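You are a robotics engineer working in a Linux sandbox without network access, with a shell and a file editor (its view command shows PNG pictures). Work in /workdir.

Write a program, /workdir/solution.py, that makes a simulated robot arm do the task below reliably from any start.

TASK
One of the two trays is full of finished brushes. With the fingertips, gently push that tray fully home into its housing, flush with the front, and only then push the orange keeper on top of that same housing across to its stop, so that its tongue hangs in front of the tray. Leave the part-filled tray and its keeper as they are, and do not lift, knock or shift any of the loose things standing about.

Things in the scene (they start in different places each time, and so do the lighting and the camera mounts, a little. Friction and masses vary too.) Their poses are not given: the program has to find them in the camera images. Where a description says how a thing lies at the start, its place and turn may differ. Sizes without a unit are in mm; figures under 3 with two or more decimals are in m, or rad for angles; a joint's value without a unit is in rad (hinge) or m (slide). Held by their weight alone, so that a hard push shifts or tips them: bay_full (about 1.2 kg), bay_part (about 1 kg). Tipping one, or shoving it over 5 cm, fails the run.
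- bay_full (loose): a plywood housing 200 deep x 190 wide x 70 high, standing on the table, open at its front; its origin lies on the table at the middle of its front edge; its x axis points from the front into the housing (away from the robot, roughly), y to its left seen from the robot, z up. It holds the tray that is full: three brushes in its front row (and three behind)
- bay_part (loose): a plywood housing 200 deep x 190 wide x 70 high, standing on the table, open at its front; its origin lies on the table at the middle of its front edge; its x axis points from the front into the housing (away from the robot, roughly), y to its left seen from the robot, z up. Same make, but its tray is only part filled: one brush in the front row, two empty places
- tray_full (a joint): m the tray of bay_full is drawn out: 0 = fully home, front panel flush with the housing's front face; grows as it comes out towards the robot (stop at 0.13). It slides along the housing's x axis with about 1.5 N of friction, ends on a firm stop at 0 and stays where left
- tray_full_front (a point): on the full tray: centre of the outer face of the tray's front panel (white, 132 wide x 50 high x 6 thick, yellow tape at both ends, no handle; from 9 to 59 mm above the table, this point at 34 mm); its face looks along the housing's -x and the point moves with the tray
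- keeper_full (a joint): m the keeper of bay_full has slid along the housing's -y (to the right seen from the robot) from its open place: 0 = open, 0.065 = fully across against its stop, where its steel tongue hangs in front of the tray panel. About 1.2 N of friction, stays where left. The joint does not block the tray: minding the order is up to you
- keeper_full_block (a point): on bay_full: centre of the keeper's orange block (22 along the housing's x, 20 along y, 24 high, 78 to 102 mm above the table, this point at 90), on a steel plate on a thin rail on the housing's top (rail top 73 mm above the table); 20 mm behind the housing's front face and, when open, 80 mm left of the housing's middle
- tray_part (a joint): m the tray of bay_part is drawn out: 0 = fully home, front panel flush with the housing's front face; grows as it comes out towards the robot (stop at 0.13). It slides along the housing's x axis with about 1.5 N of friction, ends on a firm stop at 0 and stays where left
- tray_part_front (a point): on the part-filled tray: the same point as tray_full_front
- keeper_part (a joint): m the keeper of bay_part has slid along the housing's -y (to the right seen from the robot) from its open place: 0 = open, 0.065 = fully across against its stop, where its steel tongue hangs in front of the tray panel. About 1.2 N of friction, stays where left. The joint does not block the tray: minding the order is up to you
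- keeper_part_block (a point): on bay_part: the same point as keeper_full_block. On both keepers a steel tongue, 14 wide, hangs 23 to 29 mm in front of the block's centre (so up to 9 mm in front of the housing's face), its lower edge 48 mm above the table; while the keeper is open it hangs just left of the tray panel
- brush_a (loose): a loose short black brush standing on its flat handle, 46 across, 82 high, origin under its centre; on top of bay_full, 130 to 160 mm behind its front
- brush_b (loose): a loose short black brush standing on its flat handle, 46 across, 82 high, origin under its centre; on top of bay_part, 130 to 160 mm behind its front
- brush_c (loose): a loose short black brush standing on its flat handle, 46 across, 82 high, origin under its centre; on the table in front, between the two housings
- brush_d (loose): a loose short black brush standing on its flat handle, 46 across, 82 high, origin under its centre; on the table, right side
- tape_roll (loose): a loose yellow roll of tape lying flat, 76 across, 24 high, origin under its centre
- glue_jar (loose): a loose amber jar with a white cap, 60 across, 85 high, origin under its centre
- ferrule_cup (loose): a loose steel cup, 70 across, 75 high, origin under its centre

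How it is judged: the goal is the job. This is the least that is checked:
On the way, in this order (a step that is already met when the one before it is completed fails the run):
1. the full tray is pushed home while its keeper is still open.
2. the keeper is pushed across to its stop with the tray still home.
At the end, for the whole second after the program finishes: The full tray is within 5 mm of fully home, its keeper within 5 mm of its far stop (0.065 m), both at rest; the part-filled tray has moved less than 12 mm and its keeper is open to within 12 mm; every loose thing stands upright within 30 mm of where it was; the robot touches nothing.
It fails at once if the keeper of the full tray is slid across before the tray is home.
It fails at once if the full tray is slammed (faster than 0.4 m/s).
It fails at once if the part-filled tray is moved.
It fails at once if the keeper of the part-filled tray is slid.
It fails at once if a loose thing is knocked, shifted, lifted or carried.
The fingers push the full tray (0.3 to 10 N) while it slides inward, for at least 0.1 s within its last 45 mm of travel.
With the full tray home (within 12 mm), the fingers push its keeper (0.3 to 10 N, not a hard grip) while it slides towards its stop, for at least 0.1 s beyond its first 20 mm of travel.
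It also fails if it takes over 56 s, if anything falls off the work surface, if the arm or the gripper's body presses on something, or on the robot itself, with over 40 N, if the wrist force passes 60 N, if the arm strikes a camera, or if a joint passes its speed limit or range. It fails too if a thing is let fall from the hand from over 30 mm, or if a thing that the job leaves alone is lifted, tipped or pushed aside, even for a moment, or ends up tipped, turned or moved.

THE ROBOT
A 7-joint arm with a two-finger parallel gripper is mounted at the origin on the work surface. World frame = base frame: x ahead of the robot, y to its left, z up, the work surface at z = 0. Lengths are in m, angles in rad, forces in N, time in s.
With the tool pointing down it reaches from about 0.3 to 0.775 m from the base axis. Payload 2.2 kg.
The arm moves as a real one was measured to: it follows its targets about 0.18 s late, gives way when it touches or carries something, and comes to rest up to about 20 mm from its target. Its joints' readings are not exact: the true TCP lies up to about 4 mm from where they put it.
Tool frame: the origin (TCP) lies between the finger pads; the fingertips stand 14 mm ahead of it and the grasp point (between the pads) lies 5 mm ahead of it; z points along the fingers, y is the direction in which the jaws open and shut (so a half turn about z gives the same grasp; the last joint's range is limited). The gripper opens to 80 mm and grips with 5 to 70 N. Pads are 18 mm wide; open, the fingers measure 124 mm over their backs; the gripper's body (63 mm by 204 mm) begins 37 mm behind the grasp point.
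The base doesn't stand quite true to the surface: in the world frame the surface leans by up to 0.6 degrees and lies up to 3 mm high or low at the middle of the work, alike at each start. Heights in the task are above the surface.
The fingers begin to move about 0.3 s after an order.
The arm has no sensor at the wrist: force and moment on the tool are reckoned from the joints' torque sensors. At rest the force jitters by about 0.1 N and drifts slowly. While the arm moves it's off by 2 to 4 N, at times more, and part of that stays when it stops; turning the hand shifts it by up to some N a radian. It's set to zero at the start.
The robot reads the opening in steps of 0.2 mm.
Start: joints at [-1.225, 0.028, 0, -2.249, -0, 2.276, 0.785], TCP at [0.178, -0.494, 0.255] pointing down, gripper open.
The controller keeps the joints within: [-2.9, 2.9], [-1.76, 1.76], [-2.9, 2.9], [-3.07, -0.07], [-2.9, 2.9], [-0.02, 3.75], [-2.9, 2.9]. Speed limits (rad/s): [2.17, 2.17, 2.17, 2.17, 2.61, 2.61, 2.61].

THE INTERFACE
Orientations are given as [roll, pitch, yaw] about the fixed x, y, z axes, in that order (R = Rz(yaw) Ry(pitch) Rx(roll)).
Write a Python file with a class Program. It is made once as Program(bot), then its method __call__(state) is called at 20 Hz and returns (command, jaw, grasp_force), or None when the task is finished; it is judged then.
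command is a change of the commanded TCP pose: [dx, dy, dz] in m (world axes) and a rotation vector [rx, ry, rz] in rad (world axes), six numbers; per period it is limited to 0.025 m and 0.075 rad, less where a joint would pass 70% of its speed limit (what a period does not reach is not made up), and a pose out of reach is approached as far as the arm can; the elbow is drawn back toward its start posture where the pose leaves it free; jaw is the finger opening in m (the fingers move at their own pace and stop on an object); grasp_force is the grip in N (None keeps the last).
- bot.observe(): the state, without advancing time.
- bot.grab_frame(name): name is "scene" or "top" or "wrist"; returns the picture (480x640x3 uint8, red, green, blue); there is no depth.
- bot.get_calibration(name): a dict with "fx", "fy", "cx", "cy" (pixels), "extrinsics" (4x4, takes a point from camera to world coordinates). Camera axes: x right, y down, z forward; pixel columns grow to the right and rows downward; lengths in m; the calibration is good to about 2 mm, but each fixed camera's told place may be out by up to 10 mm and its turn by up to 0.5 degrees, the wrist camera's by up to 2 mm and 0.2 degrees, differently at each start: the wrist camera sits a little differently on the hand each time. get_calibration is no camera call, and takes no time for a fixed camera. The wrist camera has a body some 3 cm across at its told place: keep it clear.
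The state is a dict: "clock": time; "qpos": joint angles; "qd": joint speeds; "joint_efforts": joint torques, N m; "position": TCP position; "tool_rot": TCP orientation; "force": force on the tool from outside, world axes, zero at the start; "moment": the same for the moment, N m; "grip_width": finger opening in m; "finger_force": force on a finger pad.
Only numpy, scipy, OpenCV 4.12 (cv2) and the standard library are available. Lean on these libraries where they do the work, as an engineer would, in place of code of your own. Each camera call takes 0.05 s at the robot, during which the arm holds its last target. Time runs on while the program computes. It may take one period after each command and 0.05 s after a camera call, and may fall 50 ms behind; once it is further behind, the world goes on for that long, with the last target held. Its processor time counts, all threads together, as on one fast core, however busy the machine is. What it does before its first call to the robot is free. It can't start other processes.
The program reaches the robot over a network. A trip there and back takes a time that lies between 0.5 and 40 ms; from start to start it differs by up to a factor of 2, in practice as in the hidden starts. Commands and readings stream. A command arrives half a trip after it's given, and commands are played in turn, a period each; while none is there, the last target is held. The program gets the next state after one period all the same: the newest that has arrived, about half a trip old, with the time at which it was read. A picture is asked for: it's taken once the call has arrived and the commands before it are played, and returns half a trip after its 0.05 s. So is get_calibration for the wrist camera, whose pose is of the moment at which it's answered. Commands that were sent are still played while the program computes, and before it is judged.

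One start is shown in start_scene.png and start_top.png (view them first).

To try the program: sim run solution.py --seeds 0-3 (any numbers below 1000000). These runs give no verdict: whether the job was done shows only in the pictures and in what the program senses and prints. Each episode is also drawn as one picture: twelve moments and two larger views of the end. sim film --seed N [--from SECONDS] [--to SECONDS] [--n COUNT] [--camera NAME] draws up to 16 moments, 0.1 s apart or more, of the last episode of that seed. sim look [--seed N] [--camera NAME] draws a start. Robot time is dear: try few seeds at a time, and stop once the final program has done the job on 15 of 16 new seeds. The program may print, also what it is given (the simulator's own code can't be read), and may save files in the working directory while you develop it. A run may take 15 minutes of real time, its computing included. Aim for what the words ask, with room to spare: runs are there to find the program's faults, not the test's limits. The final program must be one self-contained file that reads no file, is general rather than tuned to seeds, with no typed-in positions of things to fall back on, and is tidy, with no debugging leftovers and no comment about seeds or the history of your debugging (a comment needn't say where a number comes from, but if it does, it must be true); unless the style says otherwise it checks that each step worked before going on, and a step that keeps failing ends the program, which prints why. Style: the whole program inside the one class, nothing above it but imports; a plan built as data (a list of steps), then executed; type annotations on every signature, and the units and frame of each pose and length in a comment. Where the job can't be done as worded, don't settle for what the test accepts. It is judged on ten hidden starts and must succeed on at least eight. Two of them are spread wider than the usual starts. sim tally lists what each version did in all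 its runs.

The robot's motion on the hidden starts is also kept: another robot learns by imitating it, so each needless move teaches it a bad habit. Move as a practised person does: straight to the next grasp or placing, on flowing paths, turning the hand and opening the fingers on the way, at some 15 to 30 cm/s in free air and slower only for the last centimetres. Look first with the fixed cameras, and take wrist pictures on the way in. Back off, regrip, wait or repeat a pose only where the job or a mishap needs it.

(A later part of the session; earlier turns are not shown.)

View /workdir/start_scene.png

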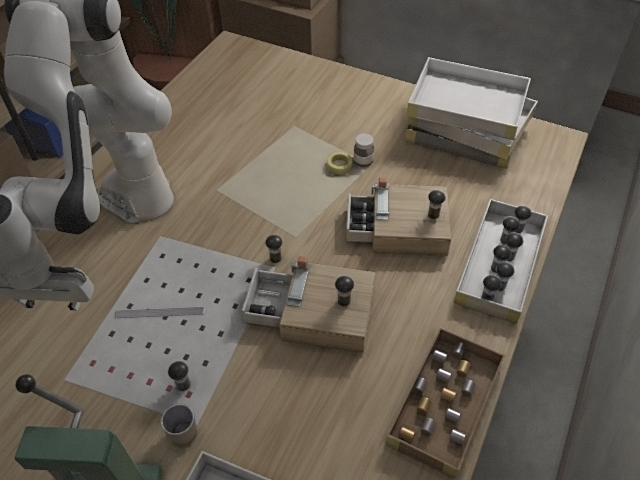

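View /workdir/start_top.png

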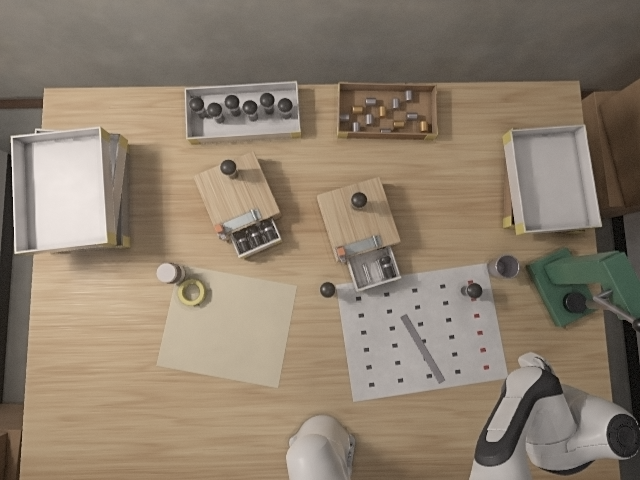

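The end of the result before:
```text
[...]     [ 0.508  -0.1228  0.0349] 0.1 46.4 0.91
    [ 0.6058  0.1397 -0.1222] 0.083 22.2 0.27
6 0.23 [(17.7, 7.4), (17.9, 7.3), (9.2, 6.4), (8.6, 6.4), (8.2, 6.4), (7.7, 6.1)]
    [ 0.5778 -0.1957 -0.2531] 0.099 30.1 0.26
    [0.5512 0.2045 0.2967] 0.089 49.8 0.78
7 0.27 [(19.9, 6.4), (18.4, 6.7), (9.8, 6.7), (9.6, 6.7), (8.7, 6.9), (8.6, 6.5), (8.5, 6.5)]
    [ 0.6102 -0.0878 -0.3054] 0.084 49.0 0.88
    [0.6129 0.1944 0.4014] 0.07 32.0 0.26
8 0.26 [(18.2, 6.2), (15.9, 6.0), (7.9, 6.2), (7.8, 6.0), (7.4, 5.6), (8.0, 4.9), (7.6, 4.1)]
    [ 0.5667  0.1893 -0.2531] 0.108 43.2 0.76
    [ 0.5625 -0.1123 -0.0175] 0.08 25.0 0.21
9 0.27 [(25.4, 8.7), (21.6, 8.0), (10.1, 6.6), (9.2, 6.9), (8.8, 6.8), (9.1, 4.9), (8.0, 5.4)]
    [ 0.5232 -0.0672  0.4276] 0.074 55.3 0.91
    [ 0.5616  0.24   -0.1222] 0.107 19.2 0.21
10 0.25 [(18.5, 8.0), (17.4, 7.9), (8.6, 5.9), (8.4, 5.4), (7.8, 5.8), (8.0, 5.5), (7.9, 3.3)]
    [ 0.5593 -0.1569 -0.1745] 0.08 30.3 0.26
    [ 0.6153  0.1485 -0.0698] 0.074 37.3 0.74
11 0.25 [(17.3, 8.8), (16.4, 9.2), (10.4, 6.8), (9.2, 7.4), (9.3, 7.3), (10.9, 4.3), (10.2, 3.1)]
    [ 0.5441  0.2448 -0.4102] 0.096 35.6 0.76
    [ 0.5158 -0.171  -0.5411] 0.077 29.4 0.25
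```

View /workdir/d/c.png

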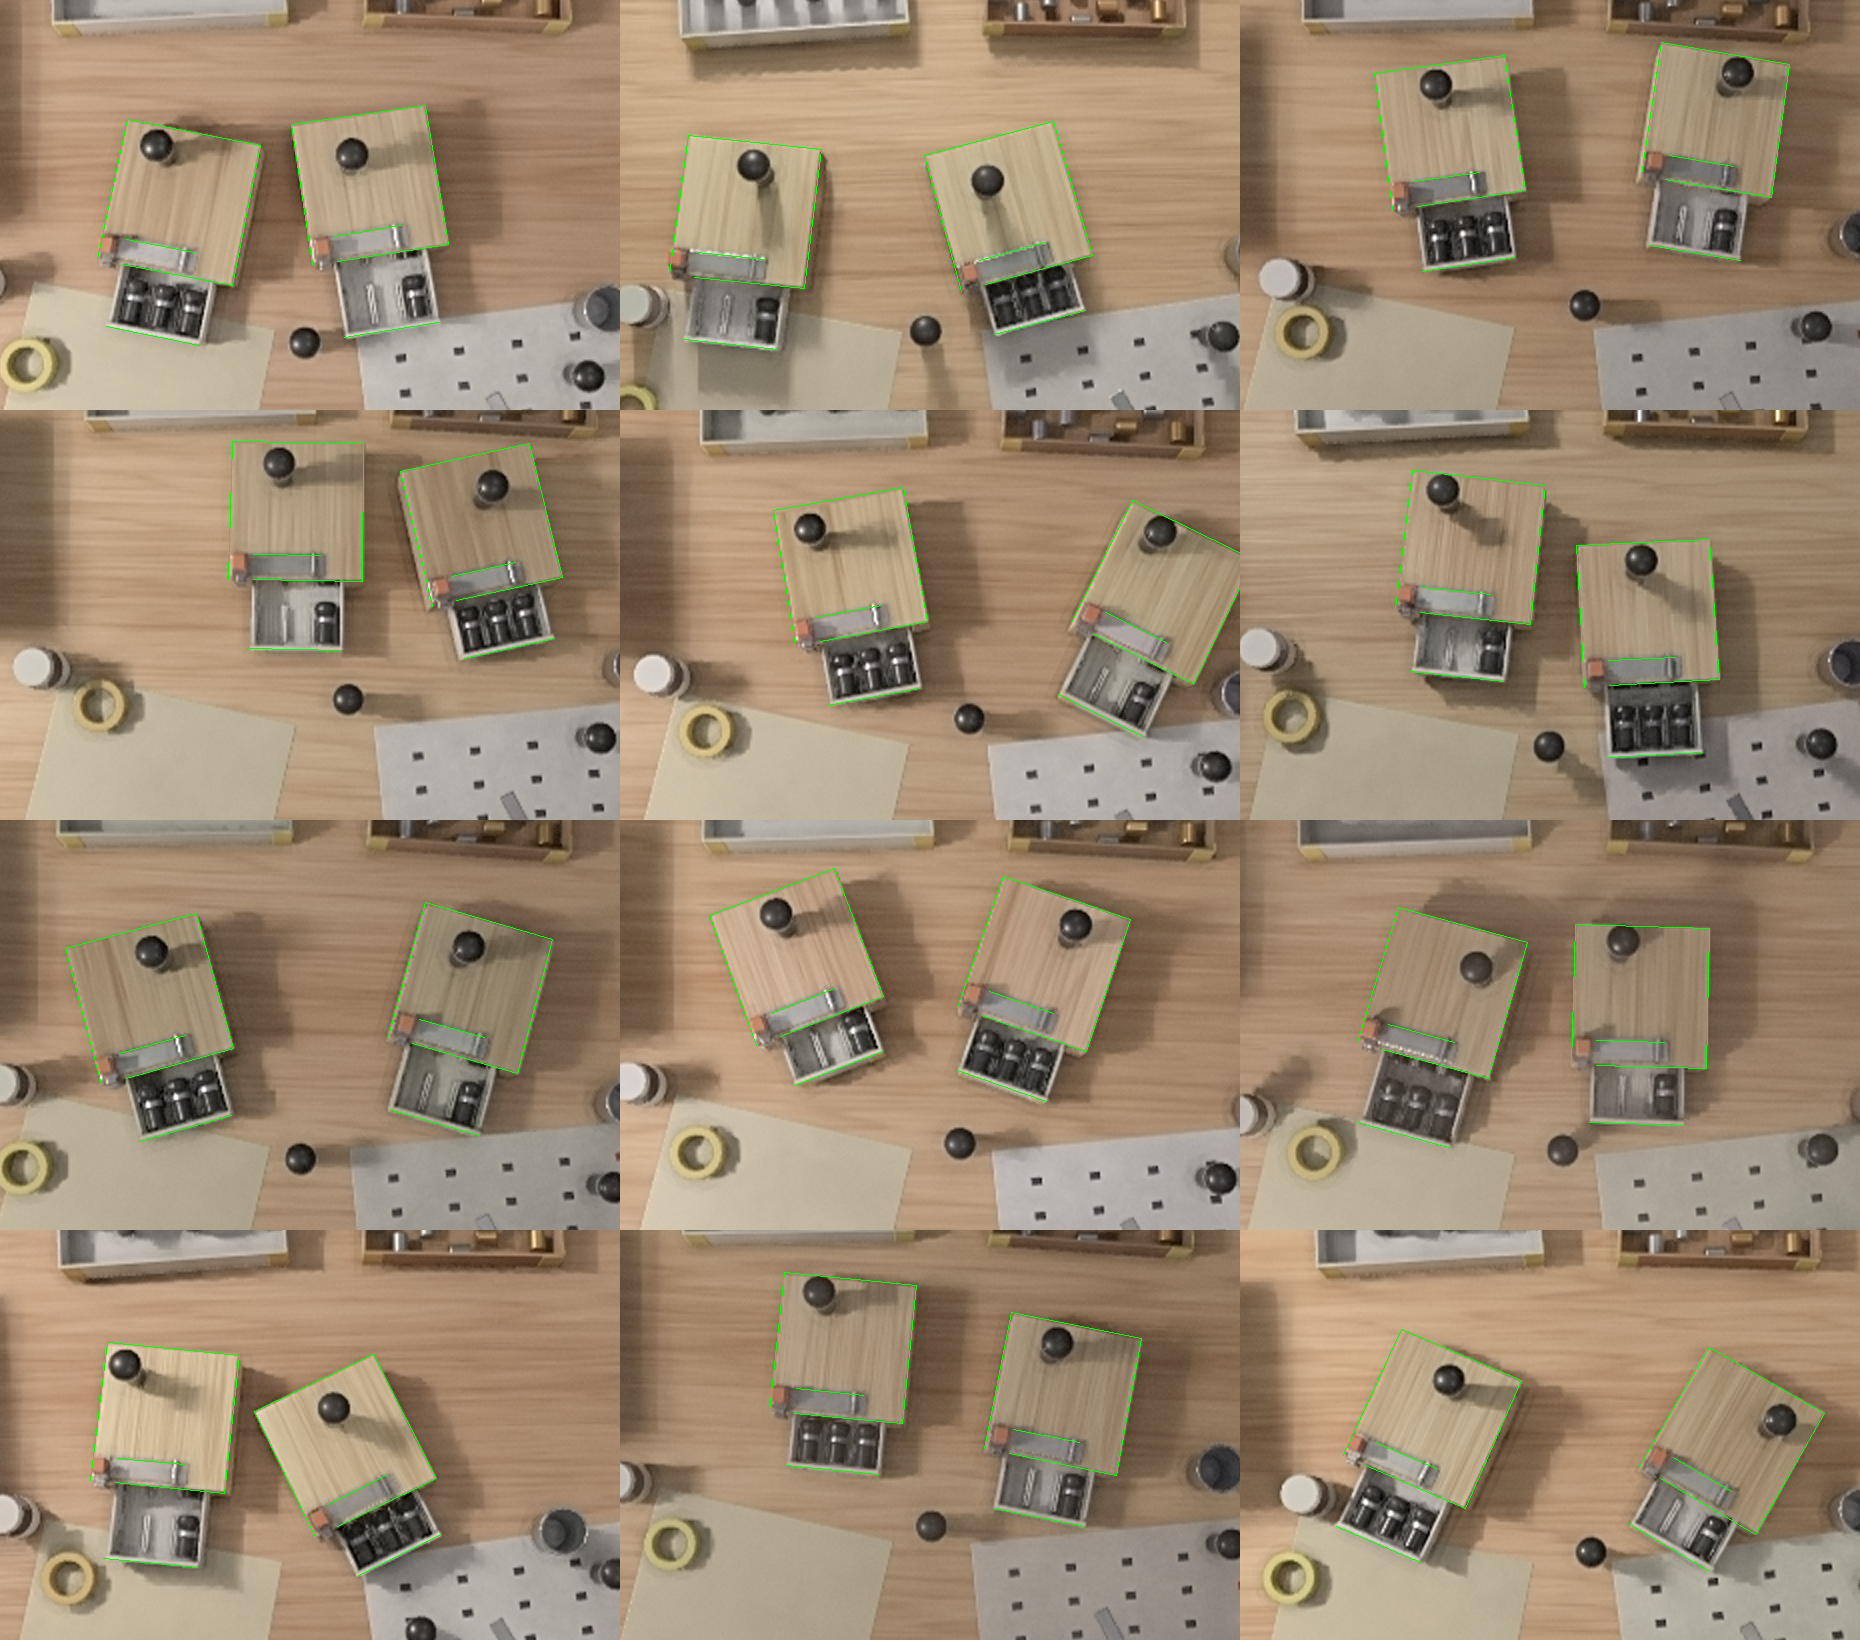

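```bash
cd /workdir; cat > ex.py <<'E'
import numpy as np, cv2, pickle
from scipy.spatial.transform import Rotation as R, Slerp
class Program:
    def __init__(s, bot):
        s.bot=bot; s.log=[]; s.pics=[]; s.g=s.run()
        st=bot.observe(); s.p=np.array(st['position']); s.r=R.from_euler('xyz',st['tool_rot']); s.off=np.zeros(3); s.hist=[s.p.copy()]*5; s.cmd=s.p.copy()
        s.cal0=(bot.get_calibration('wrist'),bot.observe())
    def pic(s,tag,cal=False):
        a=s.bot.observe(); im=s.bot.grab_frame('wrist'); b=s.bot.observe()
        c=s.bot.get_calibration('wrist') if cal else None
        s.pics.append((tag,im,a,b,c,s.bot.observe()))
    def move(s,p,r,T,ki=0.,pics=(),lin=False):
        p0=s.p.copy(); sl=Slerp([0,1],R.concatenate([s.r,r])); n=int(T*20)
        for i in range(1,n+1):
            u=i/n; u=u if lin else u*u*(3-2*u)
            s.p=p0+(p-p0)*u; rn=sl(u); dr=(rn*s.r.inv()).as_rotvec(); s.r=rn
            s.off+=ki*(s.hist[-5]-s.st['position']); s.hist.append(s.p.copy())
            d=s.p+s.off-s.cmd; s.cmd=s.cmd+d
            if i in pics: s.pic('mv')
            yield np.r_[d,dr]
    def run(s):
        o=np.array([.6291,.1486,0]); H=R.from_euler('z',.1658); e=.092
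        W=lambda *p:o+H.apply(p)
        r=H*R.from_euler('y',-np.radians(28))*R.from_euler('x',np.pi)
        yield from s.move(W(-e-.06,0,.2),r,3.5,pics=(50,58,64))
        yield from s.move(s.p,r,1.); s.pic('look',True)
        yield from s.move(W(-e-.04,0,.055),r,1.2,pics=(8,14,20))
        yield from s.move(s.p,r,.8); 
        yield from s.move(s.p,r,1.5,.1); s.pic('pre',True)
        yield from s.move(W(-.04,0,.055),r,1.6,.1,pics=(15,30),lin=True)
        yield from s.move(W(-.002,0,.055),r,2.5,.05,pics=(10,20,30,40,49),lin=True)
        yield from s.move(s.p,r,.6); s.pic('home',True)
        yield from s.move(W(-.04,0,.075),r,.6,.1,pics=(11,))
        yield from s.move(W(-.02,.06,.15),r,1,.1,pics=(10,19))
        yield from s.move(W(.012,.125,.13),r,1,.1,pics=(10,))
        yield from s.move(W(.012,.125,.103),r,.6,.1)
        yield from s.move(s.p,r,1,.1); s.pic('prek',True)
        yield from s.move(W(.012,.05,.103),r,1.6,.1,pics=(15,30),lin=True)
        yield from s.move(W(.012,.02,.103),r,2,.05,pics=(10,20,30,39),lin=True)
        yield from s.move(s.p,r,.6); s.pic('k',True)
        yield from s.move(W(.0,.06,.2),r,1,.1,pics=(12,))
        yield from s.move(s.p,r,.6); s.pic('end',True)
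    def __call__(s,st):
        s.st=st; c=next(s.g,None)
        s.log.append((st,s.p.copy(),s.cmd.copy(),s.r.as_rotvec()))
        if c is None:
            pickle.dump((s.log,s.pics,s.cal0),open('/workdir/d/ex.pkl','wb')); return None
        return c,0.,20.
E
sim run ex.py --seeds 2; cat > v.py <<'E'
import pickle,cv2,numpy as np
from scipy.spatial.transform import Rotation as R
log,pics,cal0=pickle.load(open('d/ex.pkl','rb'))
ims=[]
for i,p in enumerate(pics):
    im=p[1][...,::-1].copy();cv2.putText(im,f"{i} {p[0]} {p[2]['clock']:.2f}",(5,25),0,.8,(0,255,0),2);ims.append(cv2.resize(im,(400,300)))
while len(ims)%5: ims.append(ims[0]*0)
cv2.imwrite('d/w.png',np.vstack([np.hstack(ims[i:i+5]) for i in range(0,len(ims),5)]))
np.set_printoptions(precision=1,suppress=True,linewidth=200)
o=np.array([.6291,.1486,0]); H=R.from_euler('z',.1658).inv()
for st,p,c,r in log[::3]:
    print(f"{st['clock']:.2f}",H.apply(p-o)*1e3,H.apply(c-o)*1e3,H.apply(st['position']-o)*1e3,H.apply(st['force']),np.degrees((R.from_euler('xyz',st['tool_rot'])*R.from_rotvec(r).inv()).as_rotvec()),round(st['finger_force'],1))
np.set_printoptions(precision=4)
for c,st in [cal0]+[(p[4],p[5]) for p in pics if p[4]]:
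    T=np.eye(4);T[:3,:3]=R.from_euler('xyz',st['tool_rot']).as_matrix();T[:3,3]=st['position'];X=np.linalg.inv(T)@c['extrinsics'];print(X[:3,3],R.from_matrix(X[:3,:3]).as_rotvec())
print([(round(p[3]['clock']-p[2]['clock'],3),round(p[5]['clock']-p[3]['clock'],3)) for p in pics])
E
python3 v.py
```

View /workdir/d/w.png

```text
seed 2: ran (26.68 s)
  peaks (forces smoothed over 0.04 s; joint_speed as a share of its limit): {'wrist_N': 8.55, 'joint_speed': 0.71}
seed 2 drawn, picture: /workdir/pics/film_13_2.png
1 run
0.02 [-551.  -557.5  253.1] [-551.  -557.5  253.1] [-551.3 -557.8  253.1] [0. 0. 0.] [ 0.  0. -0.] 0.0
0.17 [-547.5 -552.6  252.6] [-547.5 -552.6  252.6] [-551.3 -557.8  253.1] [-0.  -0.  -0.1] [ 0.1  0.2 -0.7] 0.0
0.32 [-540.1 -542.2  251.7] [-540.1 -542.2  251.7] [-551.2 -557.3  252.6] [-0.1 -0.3  0.2] [ 0.5  0.8 -2.2] 0.0
0.47 [-529.1 -526.9  250.2] [-529.1 -526.9  250.2] [-547.8 -554.4  249.4] [-0.5 -0.8  1.1] [ 1.   1.5 -3.9] 0.0
0.62 [-515.1 -507.3  248.3] [-515.1 -507.3  248.3] [-538.9 -546.5  244.9] [ 0.7 -1.2  0.4] [ 1.4  2.4 -5.3] 0.0
0.77 [-498.2 -483.7  246.1] [-498.2 -483.7  246.1] [-525.5 -532.   242.3] [-0.1 -2.  -0.1] [ 1.6  2.9 -6.3] 0.0
0.92 [-479.  -456.9  243.5] [-479.  -456.9  243.5] [-509.1 -512.   241. ] [-1.1 -2.1 -0.5] [ 1.9  3.1 -7.2] 0.0
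1.07 [-457.7 -427.2  240.7] [-457.7 -427.2  240.7] [-490.3 -487.5  239.4] [-1.  -2.7  2.1] [ 2.1  3.3 -7.9] 0.0
1.22 [-434.9 -395.2  237.6] [-434.9 -395.2  237.6] [-469.2 -459.4  237.1] [-0.8 -1.1  1.8] [ 2.3  3.5 -8.5] 0.0
1.37 [-410.7 -361.5  234.4] [-410.7 -361.5  234.4] [-446.2 -428.2  234.4] [ 0.4 -1.3  0.3] [ 2.5  3.7 -9. ] 0.0
1.52 [-385.7 -326.5  231.1] [-385.7 -326.5  231.1] [-421.9 -394.5  231.6] [ 0.2 -1.9  0.4] [ 2.6  3.8 -9.3] 0.0
1.67 [-360.2 -290.9  227.7] [-360.2 -290.9  227.7] [-396.9 -358.9  228.7] [-2.1 -2.   0.1] [ 2.7  3.9 -9.5] 0.0
1.82 [-334.5 -255.   224.3] [-334.5 -255.   224.3] [-371.6 -322.   225.8] [-1.3 -1.3 -2.2] [ 2.6  3.9 -9.6] 0.0
1.97 [-309.1 -219.6  220.9] [-309.1 -219.6  220.9] [-346.5 -284.5  222.9] [0.  0.4 0.8] [ 2.5  3.9 -9.6] 0.0
2.12 [-284.4 -185.   217.6] [-284.4 -185.   217.6] [-322.  -247.4  220.1] [-1.3 -0.9 -0.5] [ 2.4  3.7 -9.4] 0.0
2.27 [-260.6 -151.8  214.5] [-260.6 -151.8  214.5] [-299.5 -210.8  219.5] [-1.6  0.7  0.9] [ 2.1  3.3 -9.2] 0.0
2.42 [-238.2 -120.5  211.5] [-238.2 -120.5  211.5] [-278.6 -175.8  220.3] [ 0.2 -0.5  1.8] [ 1.7  2.7 -8.7] 0.0
2.64 [-217.6  -91.7  208.7] [-217.6  -91.7  208.7] [-253.9 -129.8  214.9] [0.6 0.6 0. ] [ 0.5  1.8 -5.8] 0.0
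2.79 [-199.1  -65.9  206.3] [-199.1  -65.9  206.3] [-241.7 -112.   211.9] [-0.2 -0.7  1.8] [ 0.6  2.1 -6.7] 0.0
2.94 [-183.2  -43.6  204.1] [-183.2  -43.6  204.1] [-224.2  -89.3  210.7] [-1.4  0.5 -1.2] [ 0.4  1.9 -6. ] 0.0
3.17 [-170.1  -25.3  202.4] [-170.1  -25.3  202.4] [-200.   -53.1  206.1] [-0.2 -0.2  0.7] [ 0.2  1.4 -3.4] 0.0
3.33 [-160.3  -11.6  201.1] [-160.3  -11.6  201.1] [-189.2  -39.   204.2] [-0.3 -0.7  1.7] [-0.2  1.3 -3. ] 0.0
3.56 [-154.1   -3.   200.3] [-154.1   -3.   200.3] [-174.1  -19.4  201.2] [-0.4 -0.9  1.5] [-0.7  0.9 -1.5] 0.0
3.71 [-152.    0.  200.] [-152.    0.  200.] [-167.8  -11.3  199.8] [-0.6 -0.6  1.6] [-1.2  0.6 -0.6] 0.0
3.86 [-152.    0.  200.] [-152.    0.  200.] [-163.2   -5.6  198.5] [-1.5  0.9  2.7] [-1.5  0.3  0.1] 0.0
4.01 [-152.    0.  200.] [-152.    0.  200.] [-160.5   -4.8  198.1] [-1.4  0.2  2.6] [-1.2  0.2  0.2] 0.0
4.16 [-152.    0.  200.] [-152.    0.  200.] [-159.4   -3.6  198.4] [-1.   0.   2.6] [-1.1  0.2  0.4] 0.0
4.31 [-152.    0.  200.] [-152.    0.  200.] [-159.2   -4.   198.9] [-0.7  0.4  2.7] [-1.1  0.1  0.3] 0.0
4.46 [-152.    0.  200.] [-152.    0.  200.] [-159.3   -3.7  199.2] [0.  0.7 2.9] [-1.1  0.   0.4] 0.0
4.61 [-152.    0.  200.] [-152.    0.  200.] [-159.4   -3.4  199.4] [0.2 0.7 3. ] [-1.  -0.   0.4] 0.0
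4.76 [-151.9    0.   199.3] [-151.9    0.   199.3] [-159.5   -3.3  199.5] [0.3 0.7 3. ] [-0.9 -0.   0.4] 0.0
5.02 [-150.5    0.   189.3] [-150.5    0.   189.3] [-159.5   -3.1  199.5] [0.8 0.7 2.9] [-0.9 -0.   0.4] 0.0
5.17 [-147.9    0.   170.2] [-147.9    0.   170.2] [-160.5    0.6  198.4] [1.2 0.  3.4] [-1.1 -0.3  0.9] 0.0
5.40 [-144.5    0.   145.5] [-144.5    0.   145.5] [-161.4    1.5  190.2] [-1.3  2.1  4.4] [-0.5 -0.6  0.8] 0.0
5.55 [-140.8   -0.   118.5] [-140.8   -0.   118.5] [-160.     0.1  182.2] [-1.4  1.5  4.3] [-0.1 -0.4  1. ] 0.0
5.78 [-137.2   -0.    92.6] [-137.2   -0.    92.6] [-159.1    1.7  158.5] [-1.5  1.7  3.7] [-0.2 -0.   0.8] 0.0
5.93 [-134.2   -0.    71.3] [-134.2   -0.    71.3] [-155.7    0.7  142. ] [-2.1  2.   3.8] [-0.3  0.2  0.8] 0.0
6.16 [-132.4    0.    57.9] [-132.4    0.    57.9] [-151.1   -1.9  110.2] [-0.5  2.4  1.5] [-0.6  0.4  0.5] 0.0
6.31 [-132.    0.   55.] [-132.    0.   55.] [-147.4   -2.    94.7] [ 0.9 -0.6  1. ] [-0.5  0.8  0.6] 0.0
6.46 [-132.    0.   55.] [-132.    0.   55.] [-144.7    0.3   84.5] [-1.1  0.7  0.6] [-0.5  0.9  0.6] 0.0
6.61 [-132.    0.   55.] [-132.    0.   55.] [-142.8    2.    81.4] [-1.8  0.6  0.5] [-0.3  1.   0.6] 0.0
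6.76 [-132.    0.   55.] [-132.    0.   55.] [-141.9    1.9   82.1] [-1.3  0.5 -0.1] [-0.1  0.9  0.5] 0.0
6.91 [-132.    0.   55.] [-132.    0.   55.] [-141.2    1.7   83. ] [-1.4  0.9 -0.4] [-0.1  0.8  0.4] 0.0
7.06 [-132.    0.   55.] [-132.    0.   55.] [-140.7    1.8   83.7] [-1.5  0.9 -0.2] [-0.   0.7  0.3] 0.0
7.21 [-132.    0.   55.] [-129.5   -0.5   46.3] [-140.3    1.9   83.9] [-1.9  1.1 -0.1] [0.  0.6 0.3] 0.0
7.36 [-132.    0.   55.] [-127.    -1.    37.9] [-140.5    1.2   82. ] [-1.4  2.3  0.9] [-0.3  0.5  0.4] 0.0
7.51 [-132.    0.   55.] [-124.4   -1.1   31.1] [-140.2    0.    75.3] [-1.7  2.4  1. ] [-0.7  0.5  0.6] 0.0
7.66 [-132.    0.   55.] [-122.3   -1.    26.8] [-138.3   -0.7   66.5] [-1.8  1.5  0.6] [-0.8  0.7  0.7] 0.0
7.81 [-132.    0.   55.] [-121.    -0.8   24.9] [-135.7   -0.7   58.9] [-2.   2.  -0.1] [-0.7  0.8  0.7] 0.0
7.96 [-132.    0.   55.] [-120.4   -0.7   24.7] [-133.2   -0.2   54.2] [-2.1  1.1  0.8] [-0.5  0.9  0.6] 0.0
8.11 [-132.    0.   55.] [-120.4   -0.8   25.3] [-131.3    0.6   52.5] [-1.6  1.1  1.2] [-0.3  0.9  0.5] 0.0
8.26 [-132.    0.   55.] [-120.8   -1.    26.1] [-130.4    1.    52.7] [-2.1  1.2  0.7] [-0.2  0.9  0.5] 0.0
8.41 [-132.    0.   55.] [-121.4   -1.3   26.7] [-130.1    1.1   53.3] [-1.8  1.2  0.3] [-0.1  0.8  0.4] 0.0
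8.56 [-132.    0.   55.] [-122.    -1.6   27.1] [-129.7    0.9   53.9] [-1.8  1.1 -0.2] [-0.1  0.8  0.4] 0.0
8.82 [-123.4   -0.    55. ] [-114.2   -1.8   27.2] [-129.2    0.4   54.7] [-1.4  0.7 -0.5] [0.1 0.7 0.2] 0.0
8.97 [-114.7    0.    55. ] [-106.2   -1.8   27.2] [-128.5    0.    55.1] [-1.4  1.2 -0.9] [0.1 0.6 0.2] 0.0
9.12 [-106.1    0.    55. ] [-97.   -1.6  26.9] [-123.3   -1.3   56.9] [-2.1  1.1 -0.5] [ 0.2  0.2 -0.1] 0.0
9.28 [-97.5   0.   55. ] [-87.4  -1.1  26. ] [-115.3   -1.8   58.4] [-4.1  0.2 -0.7] [ 0.3  0.  -0.3] 1.2
9.43 [-88.9  -0.   55. ] [-77.4  -0.5  25.1] [-107.8   -1.7   58. ] [-4.6  0.2  1.8] [ 0.3  0.1 -0.5] 0.9
9.66 [-80.3  -0.   55. ] [-69.   -0.1  24.3] [-94.2  -1.3  57.4] [-4.6 -0.1  3.4] [ 0.  -0.1 -0.6] 0.8
9.81 [-71.6   0.   55. ] [-60.1   0.2  23.7] [-87.6  -1.1  56.4] [-5.3  1.1  3.2] [-0.1 -0.1 -0.7] 0.9
9.96 [-63.  -0.  55.] [-50.9   0.5  23.5] [-79.5  -0.8  55.7] [-5.   0.4  1.4] [-0.3 -0.1 -0.8] 0.9
10.11 [-54.4   0.   55. ] [-41.7   0.7  23.4] [-70.5  -0.6  55.2] [-4.2  0.2  1.1] [-0.4 -0.1 -0.9] 0.9
10.26 [-45.8  -0.   55. ] [-32.6   0.9  23.4] [-61.3  -0.5  54.9] [-4.3 -0.2  0.8] [-0.4 -0.  -0.9] 0.9
10.48 [-39.2  -0.   55. ] [-26.9   0.9  23.5] [-49.   -0.2  54.3] [-4.  -0.   0.3] [-0.4  0.  -0.9] 0.8
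10.63 [-37.  -0.  55.] [-24.7   1.   23.6] [-43.2  -0.1  53.9] [-3.5 -0.1  0.6] [-0.3  0.1 -0.9] 0.8
10.78 [-34.7   0.   55. ] [-22.3   1.   23.8] [-38.7   0.1  53.5] [-2.8  0.3  0.9] [-0.3  0.1 -0.8] 0.8
10.93 [-32.4  -0.   55. ] [-20.1   0.9  24.1] [-36.    0.2  53.2] [-3.1 -0.6  0.6] [-0.2  0.2 -0.8] 0.8
11.17 [-30.1   0.   55. ] [-18.    0.9  24.4] [-32.7   0.3  52.9] [-2.9 -0.6  1.1] [-0.3  0.2 -0.8] 0.8
11.32 [-27.8   0.   55. ] [-15.8   0.8  24.7] [-31.1   0.3  52.8] [-3.3 -0.7  2. ] [-0.2  0.2 -0.8] 0.8
11.47 [-25.6   0.   55. ] [-13.6   0.8  25. ] [-29.    0.3  52.8] [-3.7 -0.8  2. ] [-0.1  0.3 -0.8] 0.8
11.70 [-23.3   0.   55. ] [-11.5   0.8  25.4] [-25.6   0.4  52.8] [-4.4 -1.3  1.8] [-0.1  0.4 -0.8] 1.4
11.85 [-21.  -0.  55.] [-9.2  0.7 25.7] [-25.3   0.3  52.4] [-7.6 -1.6  6.3] [ 0.   0.5 -0.8] 3.1
12.00 [-18.7   0.   55. ] [-6.7  0.6 26.1] [-24.4   0.5  52.4] [-7.2 -1.3  6.3] [ 0.4  0.6 -0.6] 3.0
12.23 [-16.4   0.   55. ] [-4.2  0.5 26.5] [-21.3   1.6  52.5] [-6.3 -1.1  4.7] [ 0.4  0.8 -0.6] 2.7
12.38 [-14.2  -0.   55. ] [-1.7  0.2 26.9] [-19.9   2.1  52.6] [-6.5 -0.9  4.5] [ 0.3  0.8 -0.6] 2.8
12.53 [-11.9   0.   55. ] [ 1.  -0.1 27.2] [-18.4   2.2  52.6] [-6.3 -0.7  3.7] [ 0.3  0.9 -0.6] 2.7
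12.68 [-9.6  0.  55. ] [ 3.7 -0.5 27.6] [-16.5   2.3  52.7] [-6.5 -0.6  3.2] [ 0.3  1.  -0.6] 2.6
12.92 [-7.3  0.  55. ] [ 6.4 -0.8 27.9] [-13.8   2.4  52.9] [-6.9 -0.3  2.4] [ 0.1  1.1 -0.6] 2.4
13.07 [-5.  0. 55.] [ 9.1 -1.2 28.2] [-12.2   2.1  53.1] [-5.8  0.5  0.5] [ 0.1  1.1 -0.6] 2.2
13.22 [-2.8  0.  55. ] [11.9 -1.4 28.5] [-10.1   1.7  53.1] [-6.6  0.3  0.9] [ 0.1  1.2 -0.7] 2.2
13.45 [-2.  0. 55.] [12.8 -1.5 28.6] [-7.1  1.3 53.2] [-7.1  0.1  1. ] [ 0.   1.3 -0.6] 2.2
13.60 [-2.  0. 55.] [12.8 -1.5 28.6] [-5.4  1.  53.2] [-6.8  0.6  0.9] [ 0.1  1.3 -0.7] 2.1
13.75 [-2.  0. 55.] [12.8 -1.5 28.6] [-3.6  0.8 53.1] [-6.2  0.7  0.6] [ 0.1  1.2 -0.6] 2.2
13.90 [-2.  0. 55.] [12.8 -1.5 28.6] [-1.7  0.7 53.1] [-5.7  0.3  0.6] [ 0.1  1.1 -0.7] 2.2
14.16 [-4.8  0.  56.5] [ 9.5 -1.7 30.4] [ 1.6  0.7 53. ] [-5.1  0.2  0.5] [ 0.1  0.9 -0.6] 2.2
14.31 [-16.3   0.   62.5] [-3.2 -1.9 37.1] [ 2.3  0.7 53.1] [-4.7  1.1 -0.4] [ 0.   0.9 -0.6] 2.0
14.46 [-30.1  -0.   69.8] [-19.2  -2.1  45.5] [ 1.4  0.8 52.9] [-0.2  0.8 -0.8] [ 0.4  0.6 -0.5] 0.1
14.61 [-39.3   0.   74.6] [-32.7  -2.3  52.8] [-4.3  0.7 55.3] [ 2.3  1.7 -0.6] [ 0.6  0.2 -0.2] 0.0
14.84 [-39.4   1.7  77.1] [-36.3  -1.1  57. ] [-22.    1.8  66.5] [ 0.2  1.3 -1.6] [ 0.5  0.1 -0.2] 0.0
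14.99 [-36.9   9.4  86.7] [-37.2   6.1  67.7] [-29.3   1.4  72.9] [ 0.3  2.2 -0.9] [ 0.4  0.1 -0.3] 0.0
15.14 [-33.   21.1 101.4] [-35.5  17.8  82.6] [-32.8   3.   78.6] [-1.3  1.9 -1.2] [ 0.5  0.1 -0.3] 0.0
15.38 [-28.5  34.5 118.1] [-32.4  31.1  99. ] [-31.2  17.   97.2] [ 0.   1.7 -0.2] [ 1.1 -0.5 -0.1] 0.0
15.53 [-24.3  47.  133.8] [-29.   42.6 113.3] [-29.8  28.  110. ] [-0.9  2.2  1. ] [ 1.1 -0.6 -0.1] 0.0
15.68 [-21.2  56.4 145.4] [-26.   51.8 124.9] [-27.4  38.8 122.4] [-0.5  1.5  0.1] [ 1.  -0.6 -0.2] 0.0
15.91 [-20.  60. 150.] [-24.5  55.  129.4] [-23.8  55.5 143.1] [-1.2  3.6  0.4] [ 1.  -0.6 -0.2] 0.0
16.06 [-18.1  63.9 148.8] [-22.   58.2 127.2] [-22.7  59.4 150.5] [-1.9  2.9  1.7] [ 1.  -0.7 -0.1] 0.0
16.21 [-13.1  74.  145.7] [-16.4  68.6 123.5] [-22.   58.8 151.6] [-1.4  2.6  1.3] [ 1.  -0.7 -0.2] 0.0
16.36 [ -6.4  87.6 141.5] [ -8.5  83.3 118.5] [-22.3  62.  151.6] [-0.8  1.4  1.5] [ 1.1 -0.5 -0.2] 0.0
16.59 [  0.7 102.1 137. ] [  1.6  97.9 112.9] [-22.3  80.6 147.8] [-1.   2.1  1.6] [ 1.1 -0.1  0.1] 0.0
16.74 [  7.  114.8 133.1] [ 11.9 110.6 107.8] [-18.1  91.  144.4] [-2.1  0.   0.7] [ 1.1 -0.   0.4] 0.0
16.89 [ 11.1 123.2 130.6] [ 20.  120.2 103.9] [ -9.5 101.7 140.1] [-2.6 -0.3  1. ] [1.  0.  0.3] 0.0
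17.04 [ 12.  125.  129.5] [ 23.8 123.5 101.7] [  0.2 113.8 134.8] [-2.  -0.1 -0.8] [1.1 0.  0.2] 0.0
17.19 [ 12. 125. 123.] [ 25.4 124.2  95. ] [  8.1 123.  130. ] [-2.   1.2 -0.7] [ 1.2  0.1 -0. ] 0.0
17.34 [ 12.  125.  113.2] [ 25.6 124.1  85.7] [ 12.6 125.9 125.9] [-2.2  1.8  0.6] [ 1.2  0.  -0.1] 0.0
17.49 [ 12. 125. 105.] [ 25.1 124.   77.9] [ 14.1 124.7 119.2] [-0.8  1.2 -0.2] [ 0.8  0.3 -0.4] 0.0
17.64 [ 12. 125. 103.] [ 24.5 124.4  75.9] [ 13.8 123.5 110.2] [-0.5  1.2  0.1] [ 0.4  0.7 -0.6] 0.0
17.79 [ 12. 125. 103.] [ 24.1 124.8  76. ] [ 13.3 123.9 102.7] [-1.2  1.5  0.7] [ 0.3  0.8 -0.6] 0.0
17.94 [ 12. 125. 103.] [ 23.7 125.   76.7] [ 13.3 124.5 100. ] [-1.2  1.2  0.7] [ 0.3  0.8 -0.6] 0.0
18.09 [ 12. 125. 103.] [ 23.2 125.   77.5] [ 13.7 125.1 100.6] [-1.1  1.1  0.8] [ 0.3  0.7 -0.6] 0.0
18.24 [ 12. 125. 103.] [ 22.6 124.9  78.1] [ 14.2 125.3 101.2] [-0.9  1.4  0.9] [ 0.3  0.7 -0.6] 0.0
18.39 [ 12. 125. 103.] [ 21.9 124.8  78.5] [ 14.6 125.5 101.7] [-1.1  1.7  0.6] [ 0.3  0.6 -0.6] 0.0
18.54 [ 12. 125. 103.] [ 21.  124.6  78.8] [ 15.  125.6 102.2] [-1.4  1.7  0.3] [ 0.3  0.6 -0.6] 0.0
18.81 [ 12.  120.3 103. ] [ 20.  119.7  78.9] [ 15.6 125.9 103.1] [-1.3  1.9  0.1] [ 0.3  0.5 -0.6] 0.0
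18.96 [ 12.  113.3 103. ] [ 18.9 112.4  78.8] [ 15.9 125.6 103.4] [-1.5  2.9  0.1] [ 0.2  0.5 -0.5] 0.0
19.11 [ 12.  106.2 103. ] [ 17.5 104.5  78.6] [ 17.1 121.5 103.9] [-1.7  3.8  0.1] [ 0.1  0.3 -0.5] 0.0
19.26 [ 12.   99.2 103. ] [15.9 96.2 78.5] [ 17.2 115.3 102.9] [-1.   4.6  0.7] [-0.   0.2 -0.5] 0.0
19.41 [ 12.   92.2 103. ] [14.5 88.1 78.9] [ 16.8 107.1 101. ] [-0.4  3.5  0. ] [-0.   0.1 -0.5] 0.0
19.63 [ 12.   85.2 103. ] [13.1 81.  79.8] [16.6 96.1 99.8] [-1.7  5.2  1.1] [-0.  -0.2 -0.4] 0.6
19.78 [ 12.   78.1 103. ] [11.7 73.7 80.8] [16.6 91.6 99.9] [0.2 5.  0.1] [-0.1 -0.3 -0.4] 0.6
19.93 [ 12.   71.1 103. ] [10.3 66.  81.7] [ 16.4  85.2 100. ] [ 1.1  5.2 -1. ] [-0.1 -0.3 -0.4] 0.7
20.08 [ 12.   64.1 103. ] [ 9.2 58.4 82.5] [ 15.6  77.3 100.3] [ 0.1  4.6 -2.1] [-0.2 -0.3 -0.4] 0.7
20.23 [ 12.  57. 103.] [ 8.3 51.1 83.2] [ 14.3  69.  100.9] [ 0.1  5.1 -2.4] [-0.2 -0.3 -0.4] 0.7
20.47 [ 12.  50. 103.] [ 8.2 45.4 83.7] [ 11.7  55.2 102. ] [-0.5  2.4 -1.2] [-0.3 -0.1 -0.6] 0.0
20.62 [ 12.   47.8 103. ] [ 8.3 44.  83.7] [ 10.7  49.9 102.8] [-0.5  2.9 -1.6] [-0.3 -0.1 -0.6] 0.0
20.77 [ 12.   45.5 103. ] [ 8.6 42.1 83.7] [ 10.3  46.8 103.3] [-0.5  2.7 -1.3] [-0.3 -0.  -0.6] 0.0
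20.92 [ 12.   43.3 103. ] [ 8.8 40.2 83.7] [ 10.2  45.4 103.3] [-0.6  2.9 -1.2] [-0.3  0.  -0.6] 0.0
21.15 [ 12.  41. 103.] [ 9.1 38.1 83.6] [ 10.4  43.3 103.2] [-0.6  3.3 -1.2] [-0.3  0.  -0.6] 0.0
21.30 [ 12.   38.8 103. ] [ 9.3 36.  83.6] [ 10.6  41.9 103.2] [-0.8  3.6 -1.4] [-0.3  0.  -0.6] 0.0
21.45 [ 12.   36.5 103. ] [ 9.5 33.8 83.6] [ 10.8  40.2 103.1] [-0.7  3.6 -1.3] [-0.3  0.1 -0.6] 0.0
21.68 [ 12.   34.3 103. ] [ 9.6 31.6 83.6] [ 11.2  36.6 103. ] [-0.6  3.1 -0.4] [-0.3  0.1 -0.6] 0.0
21.83 [ 12.  32. 103.] [ 9.7 29.5 83.6] [ 11.4  35.  103. ] [-0.5  2.9 -0.6] [-0.3  0.1 -0.6] 0.0
21.98 [ 12.   29.8 103. ] [ 9.8 27.3 83.6] [ 11.4  33.5 102.9] [-0.5  2.3 -0.6] [-0.3  0.1 -0.6] 0.0
22.13 [ 12.   27.5 103. ] [ 9.9 25.  83.6] [ 11.6  31.5 102.9] [-0.1  2.3 -0.4] [-0.2  0.1 -0.6] 0.0
22.37 [ 12.   25.3 103. ] [10.  22.9 83.6] [ 11.7  28.2 103. ] [-0.1  2.6 -0.1] [-0.3  0.1 -0.6] 0.0
22.52 [ 12.  23. 103.] [10.  20.7 83.6] [ 11.7  26.8 103. ] [-0.5  2.1 -0.6] [-0.2  0.1 -0.6] 0.0
22.67 [ 12.   20.8 103. ] [10.  18.4 83.6] [ 11.8  24.9 103. ] [-0.8  1.8 -0.7] [-0.2  0.1 -0.6] 0.0
22.90 [ 12.  20. 103.] [10.  17.7 83.6] [ 11.9  21.6 103. ] [-0.6  2.   0.1] [-0.2  0.1 -0.6] 0.0
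23.05 [ 12.  20. 103.] [10.  17.7 83.6] [ 11.9  20.3 103. ] [-0.8  2.1  0.5] [-0.2  0.1 -0.6] 0.0
23.20 [ 12.  20. 103.] [10.  17.7 83.6] [ 11.9  19.9 103. ] [-0.9  2.1  0.7] [-0.2  0.1 -0.6] 0.0
23.35 [ 12.  20. 103.] [10.  17.7 83.6] [ 11.9  19.9 103. ] [-0.9  2.2  0.7] [-0.2  0.1 -0.6] 0.0
23.62 [ 11.7  21.1 105.7] [ 9.7 18.9 86.3] [ 11.9  19.6 103. ] [-1.1  2.1  0.8] [-0.2  0.1 -0.6] 0.0
23.77 [ 10.1  26.3 118.2] [ 8.2 24.1 98.7] [ 12.   19.6 103.3] [-1.4  1.9  0.8] [-0.1  0.1 -0.6] 0.0
23.92 [  7.8  34.1 137.1] [  5.6  32.3 117.9] [ 12.6  20.8 107.4] [-1.   0.7  0.5] [ 0.1 -0.2 -0.6] 0.0
24.07 [  5.1  43.  158.8] [  2.   41.8 140.4] [ 13.4  26.8 120.2] [-0.1  0.6  0.4] [ 0.5 -0.9 -0.3] 0.0
24.30 [  2.6  51.4 179. ] [ -1.7  49.1 159.5] [ 10.8  42.9 152.8] [-0.5  0.7  0.5] [ 0.3 -1.1  0.6] 0.0
24.45 [  0.7  57.6 194.1] [ -4.6  54.  172.8] [  7.4  49.2 169.5] [ 0.2  0.6 -0.7] [ 0.2 -1.1  1. ] 0.0
24.60 [ -0.  60. 200.] [ -6.1  56.1 178.7] [  4.1  53.7 183.8] [0.3 0.7 0.2] [-0.  -1.1  1.2] 0.0
24.75 [ -0.  60. 200.] [ -6.1  56.1 178.7] [  1.   57.9 196. ] [-1.   0.4  0.1] [ 0.  -1.   1.3] 0.0
24.90 [ -0.  60. 200.] [ -6.1  56.1 178.7] [ -1.3  59.5 201.5] [-0.4 -0.3  0.8] [ 0.1 -1.   1.2] 0.0
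25.05 [ -0.  60. 200.] [ -6.1  56.1 178.7] [ -2.4  58.7 200.9] [-0.2 -0.   0.4] [ 0.1 -0.9  1.2] 0.0
25.20 [ -0.  60. 200.] [ -6.1  56.1 178.7] [ -3.1  58.3 200.1] [0.1 0.5 0.6] [ 0.1 -0.8  1.1] 0.0
[ 0.0671 -0.0136 -0.0782] [-0.2522 -0.2514  1.5558]
[ 0.0671 -0.0136 -0.0783] [-0.2521 -0.2514  1.5557]
[ 0.0671 -0.0136 -0.0783] [-0.2522 -0.2514  1.5558]
[ 0.0672 -0.0136 -0.0782] [-0.2521 -0.2513  1.5557]
[ 0.0671 -0.0136 -0.0782] [-0.2522 -0.2514  1.5557]
[ 0.0671 -0.0136 -0.0782] [-0.2522 -0.2514  1.5557]
[ 0.0671 -0.0136 -0.0782] [-0.2522 -0.2514  1.5558]
[(0.075, 0.0), (0.083, 0.0), (0.083, 0.0), (0.083, 0.025), (0.083, 0.0), (0.083, 0.0), (0.075, 0.0), (0.083, 0.033), (0.083, 0.0), (0.075, 0.0), (0.083, 0.0), (0.083, 0.0), (0.083, 0.0), (0.083, 0.0), (0.083, 0.0), (0.083, 0.025), (0.083, 0.0), (0.083, 0.0), (0.083, 0.0), (0.083, 0.0), (0.083, 0.033), (0.075, 0.0), (0.083, 0.0), (0.083, 0.0), (0.083, 0.0), (0.083, 0.0), (0.083, 0.0), (0.083, 0.033), (0.083, 0.0), (0.083, 0.033)]
```

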